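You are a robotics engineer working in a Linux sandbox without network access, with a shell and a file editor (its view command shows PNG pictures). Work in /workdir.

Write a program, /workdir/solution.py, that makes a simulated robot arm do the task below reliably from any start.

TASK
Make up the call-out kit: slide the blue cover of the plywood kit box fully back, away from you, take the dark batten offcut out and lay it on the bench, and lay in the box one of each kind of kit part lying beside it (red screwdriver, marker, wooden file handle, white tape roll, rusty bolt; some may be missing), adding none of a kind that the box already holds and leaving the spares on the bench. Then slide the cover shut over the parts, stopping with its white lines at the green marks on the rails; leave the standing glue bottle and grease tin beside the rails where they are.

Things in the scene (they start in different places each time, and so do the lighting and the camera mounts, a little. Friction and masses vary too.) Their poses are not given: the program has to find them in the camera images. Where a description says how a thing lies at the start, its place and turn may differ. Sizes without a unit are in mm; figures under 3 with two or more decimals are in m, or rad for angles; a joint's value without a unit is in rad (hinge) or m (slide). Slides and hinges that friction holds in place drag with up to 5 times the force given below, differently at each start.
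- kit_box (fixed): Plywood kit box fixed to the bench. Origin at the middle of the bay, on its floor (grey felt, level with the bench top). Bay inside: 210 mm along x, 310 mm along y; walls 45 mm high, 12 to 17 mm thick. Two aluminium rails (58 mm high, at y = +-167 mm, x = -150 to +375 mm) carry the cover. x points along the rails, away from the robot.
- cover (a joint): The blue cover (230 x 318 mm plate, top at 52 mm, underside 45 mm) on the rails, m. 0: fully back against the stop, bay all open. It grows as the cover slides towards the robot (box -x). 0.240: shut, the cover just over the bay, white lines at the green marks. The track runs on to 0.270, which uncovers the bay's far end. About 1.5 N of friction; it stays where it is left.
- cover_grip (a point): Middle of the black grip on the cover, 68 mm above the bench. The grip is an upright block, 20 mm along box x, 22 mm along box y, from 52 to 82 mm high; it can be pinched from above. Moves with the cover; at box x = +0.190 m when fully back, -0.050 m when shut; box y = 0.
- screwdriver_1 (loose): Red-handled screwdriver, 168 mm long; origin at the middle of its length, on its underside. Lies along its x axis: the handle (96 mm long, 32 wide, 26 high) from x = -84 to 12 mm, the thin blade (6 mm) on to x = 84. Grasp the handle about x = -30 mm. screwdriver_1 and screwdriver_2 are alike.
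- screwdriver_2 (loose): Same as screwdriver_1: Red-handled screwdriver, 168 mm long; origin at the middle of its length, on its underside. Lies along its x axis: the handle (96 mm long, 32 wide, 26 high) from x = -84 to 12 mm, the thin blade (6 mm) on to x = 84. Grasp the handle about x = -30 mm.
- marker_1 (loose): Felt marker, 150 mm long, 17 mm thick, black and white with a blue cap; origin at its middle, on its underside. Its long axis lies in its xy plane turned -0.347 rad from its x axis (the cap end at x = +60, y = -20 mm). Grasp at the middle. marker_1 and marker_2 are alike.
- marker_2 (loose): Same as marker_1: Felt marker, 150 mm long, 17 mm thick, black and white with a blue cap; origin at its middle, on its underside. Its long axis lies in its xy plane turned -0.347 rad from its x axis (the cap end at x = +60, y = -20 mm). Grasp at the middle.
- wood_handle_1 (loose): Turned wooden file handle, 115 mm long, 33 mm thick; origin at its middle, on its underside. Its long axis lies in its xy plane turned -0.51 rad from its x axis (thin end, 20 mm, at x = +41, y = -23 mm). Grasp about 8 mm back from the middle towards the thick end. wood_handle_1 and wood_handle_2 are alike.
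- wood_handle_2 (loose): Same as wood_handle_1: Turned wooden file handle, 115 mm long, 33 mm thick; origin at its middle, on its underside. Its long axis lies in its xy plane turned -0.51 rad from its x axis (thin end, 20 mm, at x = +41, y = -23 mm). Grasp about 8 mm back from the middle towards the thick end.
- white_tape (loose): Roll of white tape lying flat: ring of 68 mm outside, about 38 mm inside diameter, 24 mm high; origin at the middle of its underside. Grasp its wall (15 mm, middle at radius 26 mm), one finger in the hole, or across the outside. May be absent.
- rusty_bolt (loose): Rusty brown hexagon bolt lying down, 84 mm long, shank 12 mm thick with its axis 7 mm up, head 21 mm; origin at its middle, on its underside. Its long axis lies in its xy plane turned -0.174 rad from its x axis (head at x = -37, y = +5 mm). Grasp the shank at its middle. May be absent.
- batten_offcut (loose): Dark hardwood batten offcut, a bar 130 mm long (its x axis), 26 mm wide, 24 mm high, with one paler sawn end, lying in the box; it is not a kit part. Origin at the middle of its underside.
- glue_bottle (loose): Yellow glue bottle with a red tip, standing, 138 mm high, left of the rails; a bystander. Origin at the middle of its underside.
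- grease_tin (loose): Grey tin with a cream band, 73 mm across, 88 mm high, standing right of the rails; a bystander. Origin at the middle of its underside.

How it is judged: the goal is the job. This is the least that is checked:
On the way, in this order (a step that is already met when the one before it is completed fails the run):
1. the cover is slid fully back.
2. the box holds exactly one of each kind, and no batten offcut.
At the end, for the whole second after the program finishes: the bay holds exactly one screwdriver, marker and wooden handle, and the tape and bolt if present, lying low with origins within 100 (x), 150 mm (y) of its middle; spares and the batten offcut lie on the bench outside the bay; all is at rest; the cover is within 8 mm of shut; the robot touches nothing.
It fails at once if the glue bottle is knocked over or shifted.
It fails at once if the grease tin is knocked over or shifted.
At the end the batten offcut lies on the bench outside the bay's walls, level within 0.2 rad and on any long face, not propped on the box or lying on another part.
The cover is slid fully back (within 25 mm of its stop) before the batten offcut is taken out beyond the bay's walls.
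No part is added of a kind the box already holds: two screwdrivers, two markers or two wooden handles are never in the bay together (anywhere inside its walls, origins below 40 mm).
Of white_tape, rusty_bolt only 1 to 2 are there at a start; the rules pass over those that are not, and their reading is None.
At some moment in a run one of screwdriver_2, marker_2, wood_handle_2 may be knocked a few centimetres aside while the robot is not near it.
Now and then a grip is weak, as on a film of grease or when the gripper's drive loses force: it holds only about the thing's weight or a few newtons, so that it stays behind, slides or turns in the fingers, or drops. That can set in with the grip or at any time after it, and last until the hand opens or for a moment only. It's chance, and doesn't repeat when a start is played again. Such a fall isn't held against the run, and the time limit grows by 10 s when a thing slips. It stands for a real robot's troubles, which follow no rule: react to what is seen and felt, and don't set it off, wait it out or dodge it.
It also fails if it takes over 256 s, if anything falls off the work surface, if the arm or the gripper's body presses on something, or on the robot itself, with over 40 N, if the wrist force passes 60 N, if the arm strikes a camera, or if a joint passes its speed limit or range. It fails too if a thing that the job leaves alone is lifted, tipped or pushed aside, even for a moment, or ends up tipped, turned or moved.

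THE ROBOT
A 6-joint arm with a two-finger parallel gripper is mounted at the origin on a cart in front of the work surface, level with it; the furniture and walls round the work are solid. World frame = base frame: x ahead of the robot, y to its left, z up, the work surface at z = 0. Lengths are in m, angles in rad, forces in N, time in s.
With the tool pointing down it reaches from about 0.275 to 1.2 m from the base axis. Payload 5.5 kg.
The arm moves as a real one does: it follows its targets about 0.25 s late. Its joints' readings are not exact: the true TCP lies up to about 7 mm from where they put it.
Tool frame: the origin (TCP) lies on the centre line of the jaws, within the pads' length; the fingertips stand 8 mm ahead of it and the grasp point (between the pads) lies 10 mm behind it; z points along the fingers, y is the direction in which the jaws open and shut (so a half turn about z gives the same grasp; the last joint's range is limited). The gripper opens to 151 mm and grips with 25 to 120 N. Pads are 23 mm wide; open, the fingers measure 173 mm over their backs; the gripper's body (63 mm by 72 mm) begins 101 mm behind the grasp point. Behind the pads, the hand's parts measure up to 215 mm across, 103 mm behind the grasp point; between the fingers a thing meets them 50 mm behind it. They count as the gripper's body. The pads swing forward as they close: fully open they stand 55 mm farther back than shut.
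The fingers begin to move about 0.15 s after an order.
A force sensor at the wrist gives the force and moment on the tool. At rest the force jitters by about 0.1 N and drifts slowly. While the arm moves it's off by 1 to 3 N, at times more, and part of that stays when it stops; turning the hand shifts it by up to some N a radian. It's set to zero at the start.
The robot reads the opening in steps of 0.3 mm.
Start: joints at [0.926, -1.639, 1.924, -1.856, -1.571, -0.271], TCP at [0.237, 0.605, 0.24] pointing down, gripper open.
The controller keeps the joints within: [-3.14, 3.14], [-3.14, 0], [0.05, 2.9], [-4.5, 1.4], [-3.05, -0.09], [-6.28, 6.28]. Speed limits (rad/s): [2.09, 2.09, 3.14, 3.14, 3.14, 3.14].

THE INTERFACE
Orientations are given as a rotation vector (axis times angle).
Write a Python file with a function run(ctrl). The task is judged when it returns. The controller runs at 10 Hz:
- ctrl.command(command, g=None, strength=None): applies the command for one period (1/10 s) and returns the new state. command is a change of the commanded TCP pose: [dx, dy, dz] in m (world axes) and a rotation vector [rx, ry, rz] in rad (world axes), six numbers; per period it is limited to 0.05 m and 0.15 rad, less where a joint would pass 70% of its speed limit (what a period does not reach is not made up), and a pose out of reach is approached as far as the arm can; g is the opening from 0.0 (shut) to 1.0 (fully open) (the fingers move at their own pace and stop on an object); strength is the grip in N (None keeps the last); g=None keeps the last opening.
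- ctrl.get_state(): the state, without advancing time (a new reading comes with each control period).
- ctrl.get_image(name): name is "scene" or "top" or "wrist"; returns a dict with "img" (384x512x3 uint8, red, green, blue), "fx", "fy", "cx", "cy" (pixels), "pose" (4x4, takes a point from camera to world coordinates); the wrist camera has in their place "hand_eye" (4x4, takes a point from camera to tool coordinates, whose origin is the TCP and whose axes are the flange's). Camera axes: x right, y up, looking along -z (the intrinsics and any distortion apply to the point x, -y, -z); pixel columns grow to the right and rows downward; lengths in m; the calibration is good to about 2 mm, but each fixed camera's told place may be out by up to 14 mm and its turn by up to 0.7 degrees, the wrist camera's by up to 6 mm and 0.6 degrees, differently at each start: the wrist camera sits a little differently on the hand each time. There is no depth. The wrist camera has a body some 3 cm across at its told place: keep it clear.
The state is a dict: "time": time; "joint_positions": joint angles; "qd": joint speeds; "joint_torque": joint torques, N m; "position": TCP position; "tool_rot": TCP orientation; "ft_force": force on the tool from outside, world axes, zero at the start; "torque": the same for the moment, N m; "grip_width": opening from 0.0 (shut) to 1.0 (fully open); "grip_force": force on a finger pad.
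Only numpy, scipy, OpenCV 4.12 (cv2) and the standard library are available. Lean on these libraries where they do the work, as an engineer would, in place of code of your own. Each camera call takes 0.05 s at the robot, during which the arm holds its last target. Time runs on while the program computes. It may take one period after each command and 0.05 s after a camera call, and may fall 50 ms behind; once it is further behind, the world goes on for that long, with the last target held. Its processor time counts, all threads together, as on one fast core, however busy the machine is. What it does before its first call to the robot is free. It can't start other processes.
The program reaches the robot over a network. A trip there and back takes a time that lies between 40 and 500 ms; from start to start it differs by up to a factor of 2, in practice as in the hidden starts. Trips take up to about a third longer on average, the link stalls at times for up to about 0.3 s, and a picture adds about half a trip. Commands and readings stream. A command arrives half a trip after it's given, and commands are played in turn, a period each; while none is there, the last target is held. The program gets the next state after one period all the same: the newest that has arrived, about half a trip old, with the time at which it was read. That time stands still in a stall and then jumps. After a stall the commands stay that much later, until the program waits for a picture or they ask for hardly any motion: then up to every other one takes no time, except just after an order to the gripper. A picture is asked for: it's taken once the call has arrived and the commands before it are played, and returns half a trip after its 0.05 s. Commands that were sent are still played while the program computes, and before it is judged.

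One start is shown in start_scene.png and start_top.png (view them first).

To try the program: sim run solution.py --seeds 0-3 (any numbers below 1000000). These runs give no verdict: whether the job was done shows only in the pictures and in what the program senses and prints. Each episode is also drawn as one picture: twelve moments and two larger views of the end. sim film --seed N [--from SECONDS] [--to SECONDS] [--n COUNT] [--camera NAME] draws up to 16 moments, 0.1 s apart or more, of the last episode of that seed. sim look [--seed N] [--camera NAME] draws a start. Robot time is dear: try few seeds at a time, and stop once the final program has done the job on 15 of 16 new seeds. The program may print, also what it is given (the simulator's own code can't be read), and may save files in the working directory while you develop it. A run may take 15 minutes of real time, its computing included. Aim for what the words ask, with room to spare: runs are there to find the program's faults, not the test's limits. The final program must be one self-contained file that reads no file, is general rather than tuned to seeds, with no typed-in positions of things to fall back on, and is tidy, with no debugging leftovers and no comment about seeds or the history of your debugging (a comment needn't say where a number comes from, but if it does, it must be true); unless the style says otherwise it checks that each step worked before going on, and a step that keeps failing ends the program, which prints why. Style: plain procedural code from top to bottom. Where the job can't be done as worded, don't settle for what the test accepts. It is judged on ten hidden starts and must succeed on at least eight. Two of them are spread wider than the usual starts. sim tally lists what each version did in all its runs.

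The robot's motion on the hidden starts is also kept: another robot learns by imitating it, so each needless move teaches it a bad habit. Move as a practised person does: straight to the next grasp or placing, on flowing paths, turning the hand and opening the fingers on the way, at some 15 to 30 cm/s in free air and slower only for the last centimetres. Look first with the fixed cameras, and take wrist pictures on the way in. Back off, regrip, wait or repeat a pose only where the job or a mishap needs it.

View /workdir/start_scene.png

View /workdir/start_top.png

```bash
cd /workdir; ls -la; sim --help; sim run --help; sim look --help; sim film --help; nproc; python3 -c "import numpy,scipy,cv2;print(numpy.__version__,scipy.__version__,cv2.__version__)"; pip list 2>/dev/null
```

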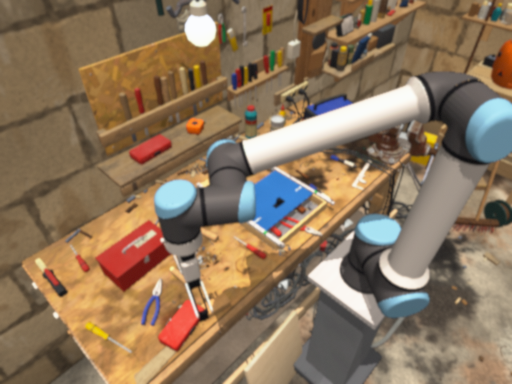

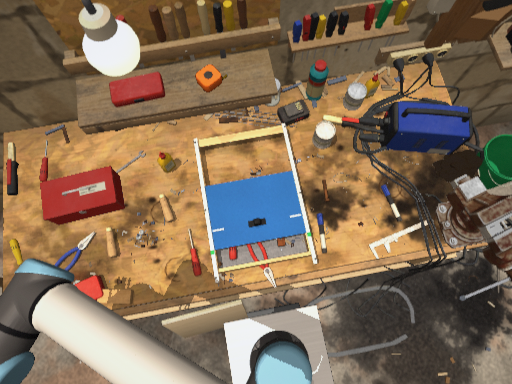

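```text
total 604
drwxr-xr-x  3 agent agent   4096 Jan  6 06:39 .
drwxr-xr-x 23 root  root    4096 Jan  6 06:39 ..
drwxr-xr-x  2 agent agent   4096 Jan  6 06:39 pics
-rw-r--r--  1 agent agent 281717 Jan  1  1970 start_scene.png
-rw-r--r--  1 agent agent 322284 Jan  1  1970 start_top.png
usage: sim [-h] {run,look,film,tally} ...

positional arguments:
  {run,look,film,tally}

options:
  -h, --help            show this help message and exit
usage: sim run [-h] [--seeds SEEDS] [--film] program

positional arguments:
  program

options:
  -h, --help     show this help message and exit
  --seeds SEEDS
  --film
usage: sim look [-h] [--seed SEED] [--camera CAMERA]

options:
  -h, --help       show this help message and exit
  --seed SEED
  --camera CAMERA
usage: sim film [-h] [--seed SEED] [--from START] [--to STOP] [--n N]
                [--camera CAMERA]

options:
  -h, --help       show this help message and exit
  --seed SEED
  --from START
  --to STOP
  --n N
  --camera CAMERA
4
2.3.5 1.16.1 4.12.0
```

```bash
cd /workdir; ls pics; for s in 0 1 2; do time sim look --seed $s --camera top; done; sim look --seed 0 --camera wrist; sim look --seed 0; ls -la pics; sim tally
```

```text
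picture: /workdir/pics/look_1.png
picture: /workdir/pics/look_2.png
picture: /workdir/pics/look_3.png
picture: /workdir/pics/look_4.png
picture: /workdir/pics/look_5.png
total 1492
drwxr-xr-x 2 agent agent   4096 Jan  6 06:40 .
drwxr-xr-x 3 agent agent   4096 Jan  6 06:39 ..
-rw-r--r-- 1 agent agent 309172 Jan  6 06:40 look_1.png
-rw-r--r-- 1 agent agent 320596 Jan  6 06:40 look_2.png
-rw-r--r-- 1 agent agent 315391 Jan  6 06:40 look_3.png
-rw-r--r-- 1 agent agent 293888 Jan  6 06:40 look_4.png
-rw-r--r-- 1 agent agent 270339 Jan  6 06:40 look_5.png
no runs yet

real	0m10.288s
user	0m0.044s
sys	0m0.009s

real	0m6.425s
user	0m0.031s
sys	0m0.009s

real	0m5.859s
user	0m0.025s
sys	0m0.038s
```

```bash
cd /workdir; cat > up.py <<'E'
import cv2,sys,numpy as np
# up.py out scale crop(x0,y0,x1,y1) cols files...
out=sys.argv[1];s=float(sys.argv[2]);c=list(map(int,sys.argv[3].split(',')));cols=int(sys.argv[4])
ims=[cv2.resize(cv2.imread(f)[c[1]:c[3],c[0]:c[2]],None,fx=s,fy=s,interpolation=cv2.INTER_CUBIC) for f in sys.argv[5:]]
while len(ims)%cols: ims.append(ims[0]*0)
cv2.imwrite(out,np.vstack([np.hstack(ims[i:i+cols]) for i in range(0,len(ims),cols)]))
E
python3 up.py a.png 2.5 70,90,450,320 2 start_top.png pics/look_[123].png; python3 up.py b.png 1.8 0,0,512,384 2 pics/look_[45].png
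```

View /workdir/a.png

View /workdir/b.png

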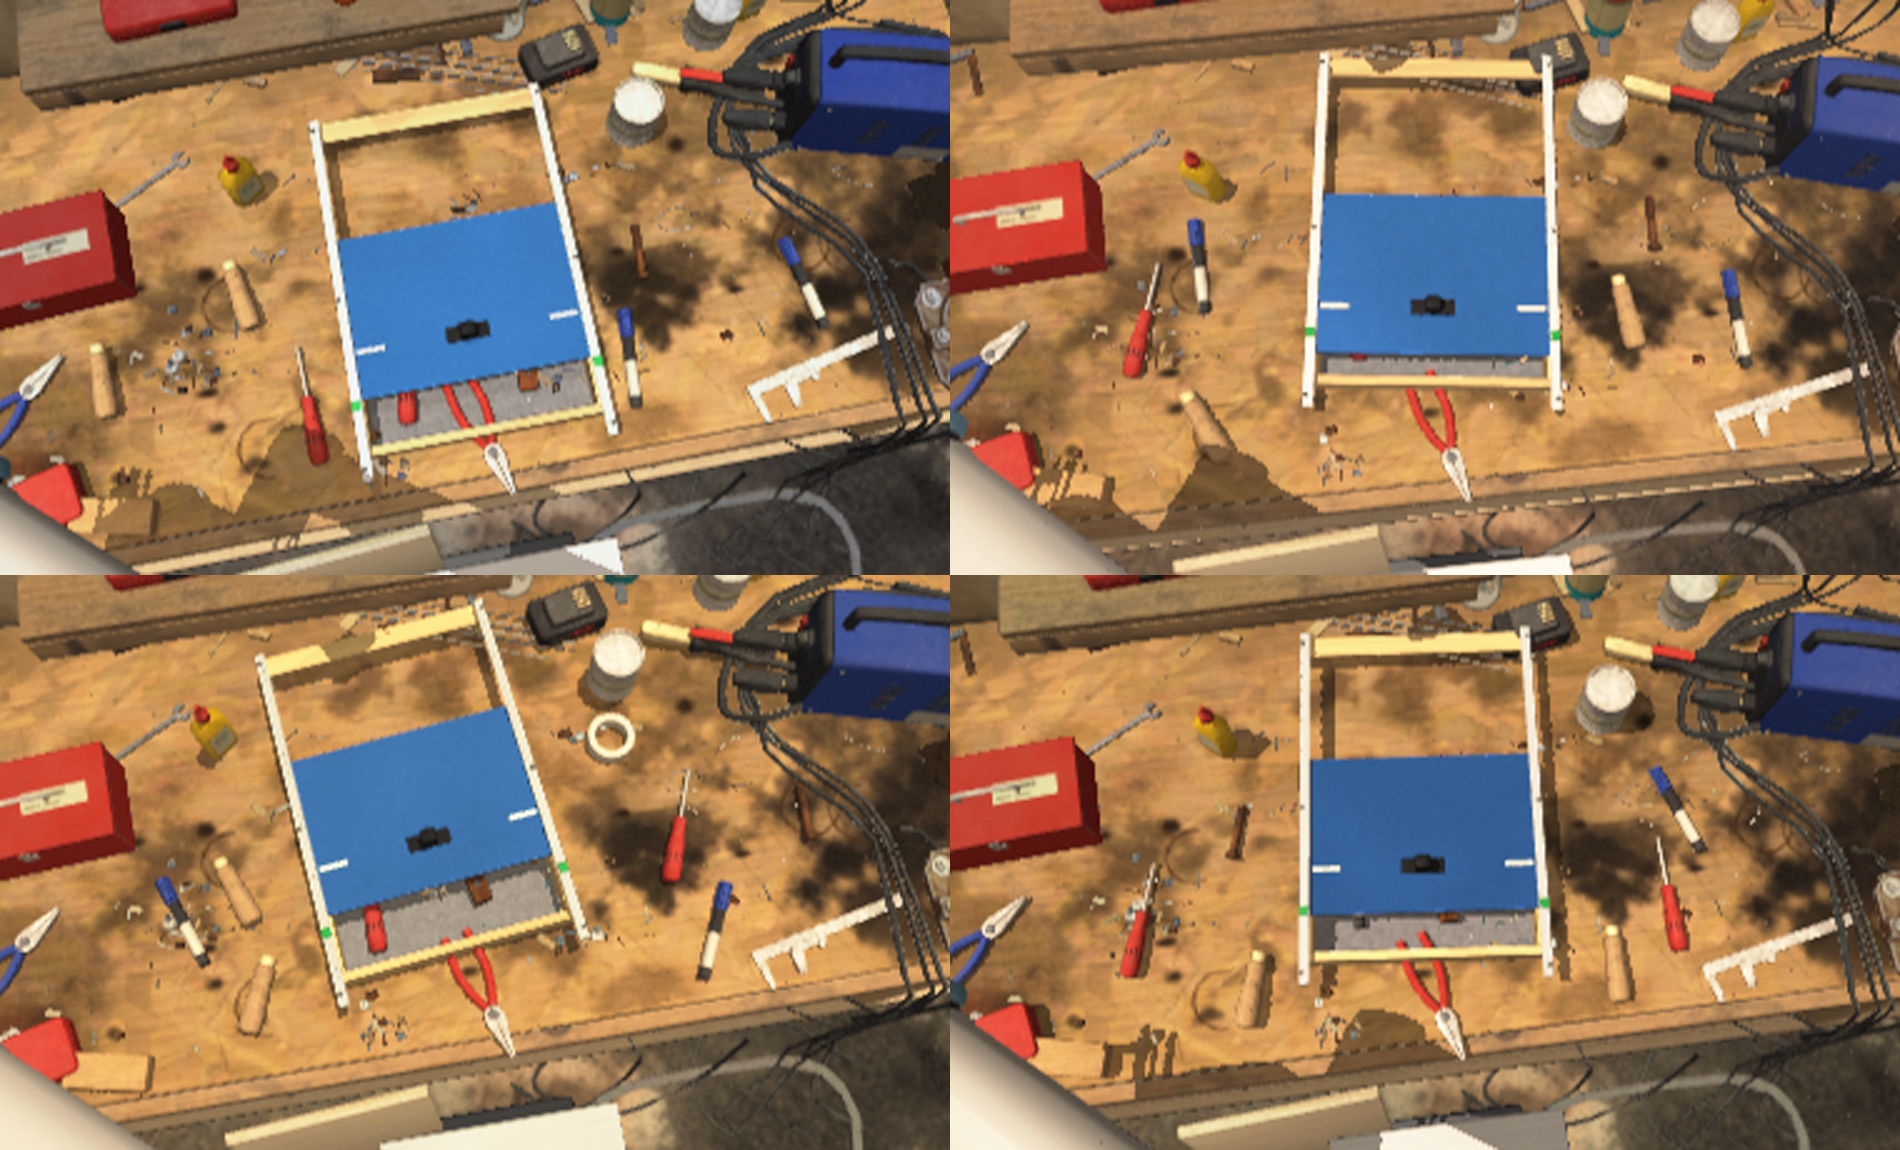

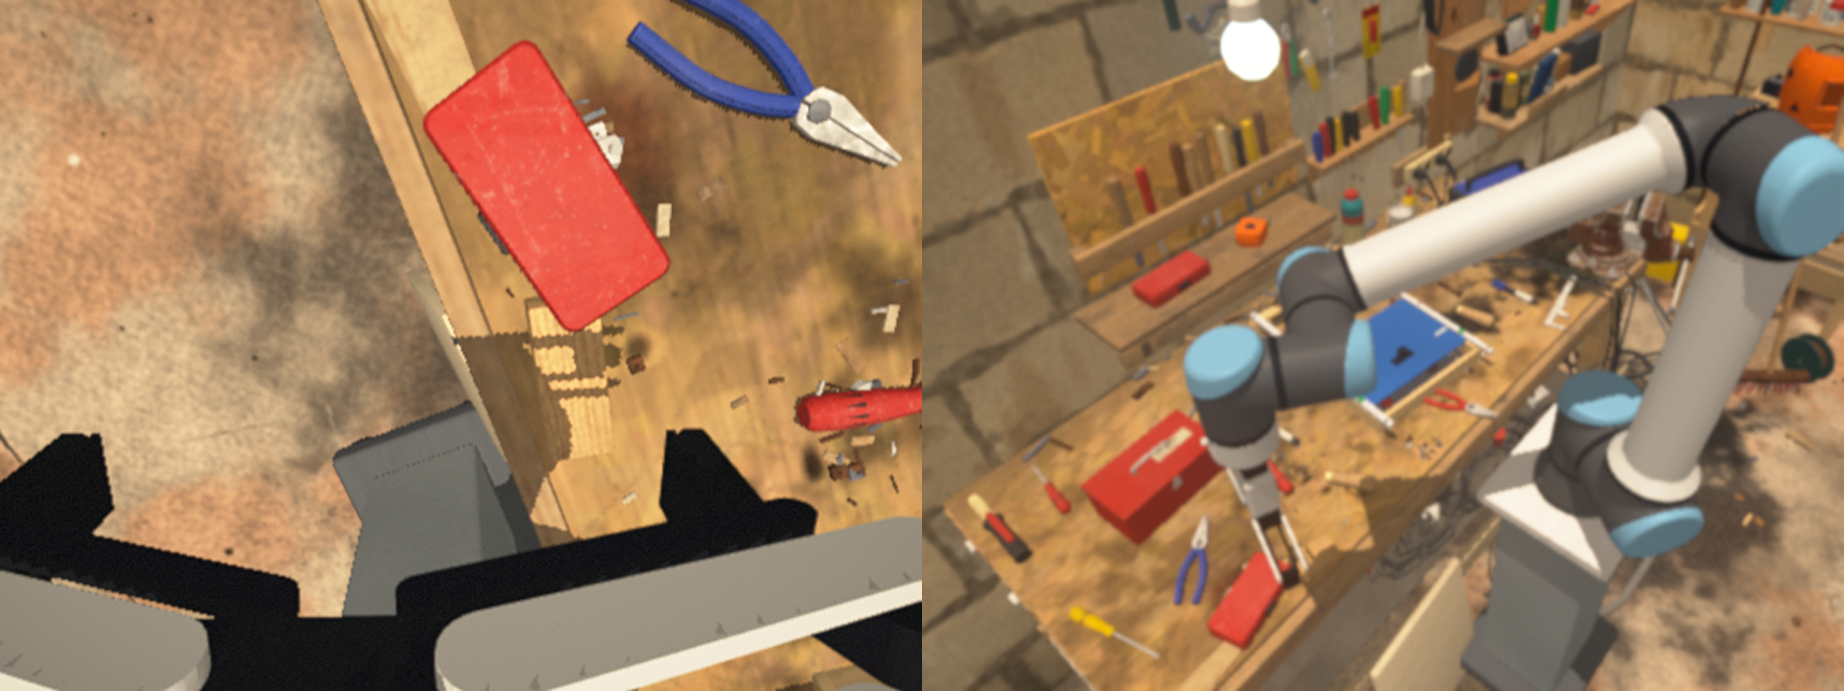

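```bash
cd /workdir; mkdir -p data; cat > probe0.py <<'E'
import numpy as np, pickle, time, os
def run(ctrl):
    s=ctrl.get_state(); d={'state':s}
    for n in ('top','scene','wrist'):
        d[n]=ctrl.get_image(n)
    np.set_printoptions(precision=4,suppress=True)
    print(s)
    for n in ('top','scene','wrist'): print(n,{k:v for k,v in d[n].items() if k!='img'})
    print(ctrl.get_state()['time'], os.getcwd(), [a for a in dir(ctrl) if not a.startswith('_')])
    f='data/start_%d.pkl'%(time.time()*1000)
    pickle.dump(d,open(f,'wb')); print(f)
E
time sim run probe0.py --seeds 0-1; ls data pics
```

```text
seed 0: ran (1.77 s)
  peaks (forces smoothed over 0.04 s; joint_speed as a share of its limit): {'wrist_N': 0.05, 'joint_speed': 0.0}
  printed:
    {'time': 0.0, 'joint_positions': array([ 0.926 , -1.6387,  1.9242, -1.8563, -1.5708, -0.271 ]), 'qd': array([ 0.0007, -0.0004, -0.0018, -0.    , -0.0017,  0.0004]), 'joint_torque': array([  0.0188, -40.6567, -47.0584,  -4.531 ,  -0.0059,   0.0099]), 'position': array([0.2374, 0.6051, 0.24  ]), 'tool_rot': array([ 2.5955,  1.77  , -0.    ]), 'ft_force': array([0., 0., 0.]), 'torque': array([-0.    , -0.0005,  0.0003]), 'grip_force': 0.0, 'grip_width': 0.9990716180371354}
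    top {'fx': 383.40543632590243, 'fy': 383.40543632590243, 'cx': 256.5478281672738, 'cy': 194.06909116791022, 'pose': array([[-0.1108,  0.9496, -0.2932,  0.1728],
           [-0.9938, -0.1055,  0.034 ,  0.0451],
           [ 0.0013,  0.2951,  0.9555,  1.3286],
           [ 0.    ,  0.    ,  0.    ,  1.    ]])}
    scene {'fx': 387.8948979770527, 'fy': 387.8948979770527, 'cx': 261.6428572992344, 'cy': 189.9802342149195, 'pose': array([[-0.7713,  0.4248, -0.4739, -0.2891],
           [-0.6361, -0.5382,  0.5529,  0.9055],
           [-0.0202,  0.7279,  0.6853,  1.2189],
           [ 0.    ,  0.    ,  0.    ,  1.    ]])}
    wrist {'fx': 378.6013765423638, 'fy': 378.6013765423638, 'cx': 253.2577947357152, 'cy': 195.9869039422347, 'hand_eye': array([[-0.0007,  0.9482,  0.3176,  0.0846],
           [ 1.    ,  0.0007,  0.0004,  0.0213],
           [ 0.0002,  0.3176, -0.9482, -0.2146],
           [ 0.    ,  0.    ,  0.    ,  1.    ]])}
    0.4333 /workdir ['MotionError', 'command', 'get_image', 'get_state']
    data/start_1799217656405.pkl
seed 1: ran (1.67 s)
  peaks (forces smoothed over 0.04 s; joint_speed as a share of its limit): {'wrist_N': 0.05, 'joint_speed': 0.0}
  printed:
    {'time': 0.0, 'joint_positions': array([ 0.926 , -1.6387,  1.9242, -1.8563, -1.5708, -0.271 ]), 'qd': array([-0.0001,  0.0002, -0.0016,  0.0004,  0.0005,  0.0014]), 'joint_torque': array([  0.0241, -40.6891, -47.0462,  -4.5273,   0.0214,   0.0229]), 'position': array([0.2374, 0.6051, 0.24  ]), 'tool_rot': array([-2.5955, -1.77  , -0.    ]), 'ft_force': array([0., 0., 0.]), 'torque': array([0.0061, 0.004 , 0.0023]), 'grip_force': 0.0, 'grip_width': 0.9990716180371354}
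    top {'fx': 383.40543632590243, 'fy': 383.40543632590243, 'cx': 256.5478281672738, 'cy': 194.06909116791022, 'pose': array([[-0.1662,  0.9482, -0.2709,  0.1627],
           [-0.986 , -0.1635,  0.0324,  0.0374],
           [-0.0135,  0.2725,  0.9621,  1.3178],
           [ 0.    ,  0.    ,  0.    ,  1.    ]])}
    scene {'fx': 387.8948979770527, 'fy': 387.8948979770527, 'cx': 261.6428572992344, 'cy': 189.9802342149195, 'pose': array([[-0.7422,  0.4521, -0.4947, -0.2695],
           [-0.6701, -0.5091,  0.5402,  0.9262],
           [-0.0077,  0.7325,  0.6808,  1.214 ],
           [ 0.    ,  0.    ,  0.    ,  1.    ]])}
    wrist {'fx': 378.6013765423638, 'fy': 378.6013765423638, 'cx': 253.2577947357152, 'cy': 195.9869039422347, 'hand_eye': array([[-0.0007,  0.9482,  0.3176,  0.0846],
           [ 1.    ,  0.0007,  0.0004,  0.0213],
           [ 0.0002,  0.3176, -0.9482, -0.2146],
           [ 0.    ,  0.    ,  0.    ,  1.    ]])}
    0.35 /workdir ['MotionError', 'command', 'get_image', 'get_state']
    data/start_1799217655482.pkl
2 run
data:
start_1799217655482.pkl
start_1799217656405.pkl

pics:
look_1.png
look_2.png
look_3.png
look_4.png
look_5.png

real	0m10.016s
user	0m0.043s
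sys	0m0.004s
```

```bash
cd /workdir; rm data/*; cat > probe0.py <<'E'
import numpy as np, pickle, time, os
def run(ctrl):
    d={'state':ctrl.get_state()}
    for n in ('top','scene'):
        d[n]=ctrl.get_image(n)
    f='data/tmp_%d.pkl'%(time.time_ns())
    pickle.dump(d,open(f,'wb')); print('FILE',f)
E
cat > ren.py <<'E'
import sys,re,os
seed=None
for l in sys.stdin:
    m=re.match(r'seed (\d+)',l)
    if m: seed=int(m.group(1))
    m=re.search(r'FILE (\S+)',l)
    if m: os.rename(m.group(1),'data/%s_%d.pkl'%(sys.argv[1],seed))
    else: print(l,end='')
E
time sim run probe0.py --seeds 0-23 | python3 ren.py start | grep -c ran; 
cat > ortho.py <<'E'
import numpy as np,cv2,pickle,sys
def ortho(c,z=0.01,x0=0.25,x1=1.05,y0=-0.65,y1=0.65,res=0.002,T=None):
    T=c['pose'] if T is None else T
    xs=np.arange(x1,x0,-res);ys=np.arange(y1,y0,-res)
    X,Y=np.meshgrid(xs,ys,indexing='ij')
    P=(np.stack([X,Y,X*0+z],-1)-T[:3,3])@T[:3,:3]
    u=c['cx']+c['fx']*P[...,0]/-P[...,2];v=c['cy']-c['fy']*P[...,1]/-P[...,2]
    return cv2.remap(c['img'],u.astype('f4'),v.astype('f4'),cv2.INTER_CUBIC)
if __name__=='__main__':
  for k in range(2):
    ims=[]
    for s in range(12*k,12*k+12):
        d=pickle.load(open(f'data/start_{s}.pkl','rb'))
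        o=ortho(d['top'])[...,::-1].copy()
        cv2.putText(o,str(s),(5,25),0,0.8,(255,255,255),2)
        ims.append(o)
    cv2.imwrite(f'o{k}.png',np.vstack([np.hstack(ims[i:i+3]) for i in range(0,12,3)]))
E
python3 ortho.py
```

View /workdir/o0.png

View /workdir/o1.png

```text
24

real	1m6.921s
user	0m0.083s
sys	0m0.053s
```

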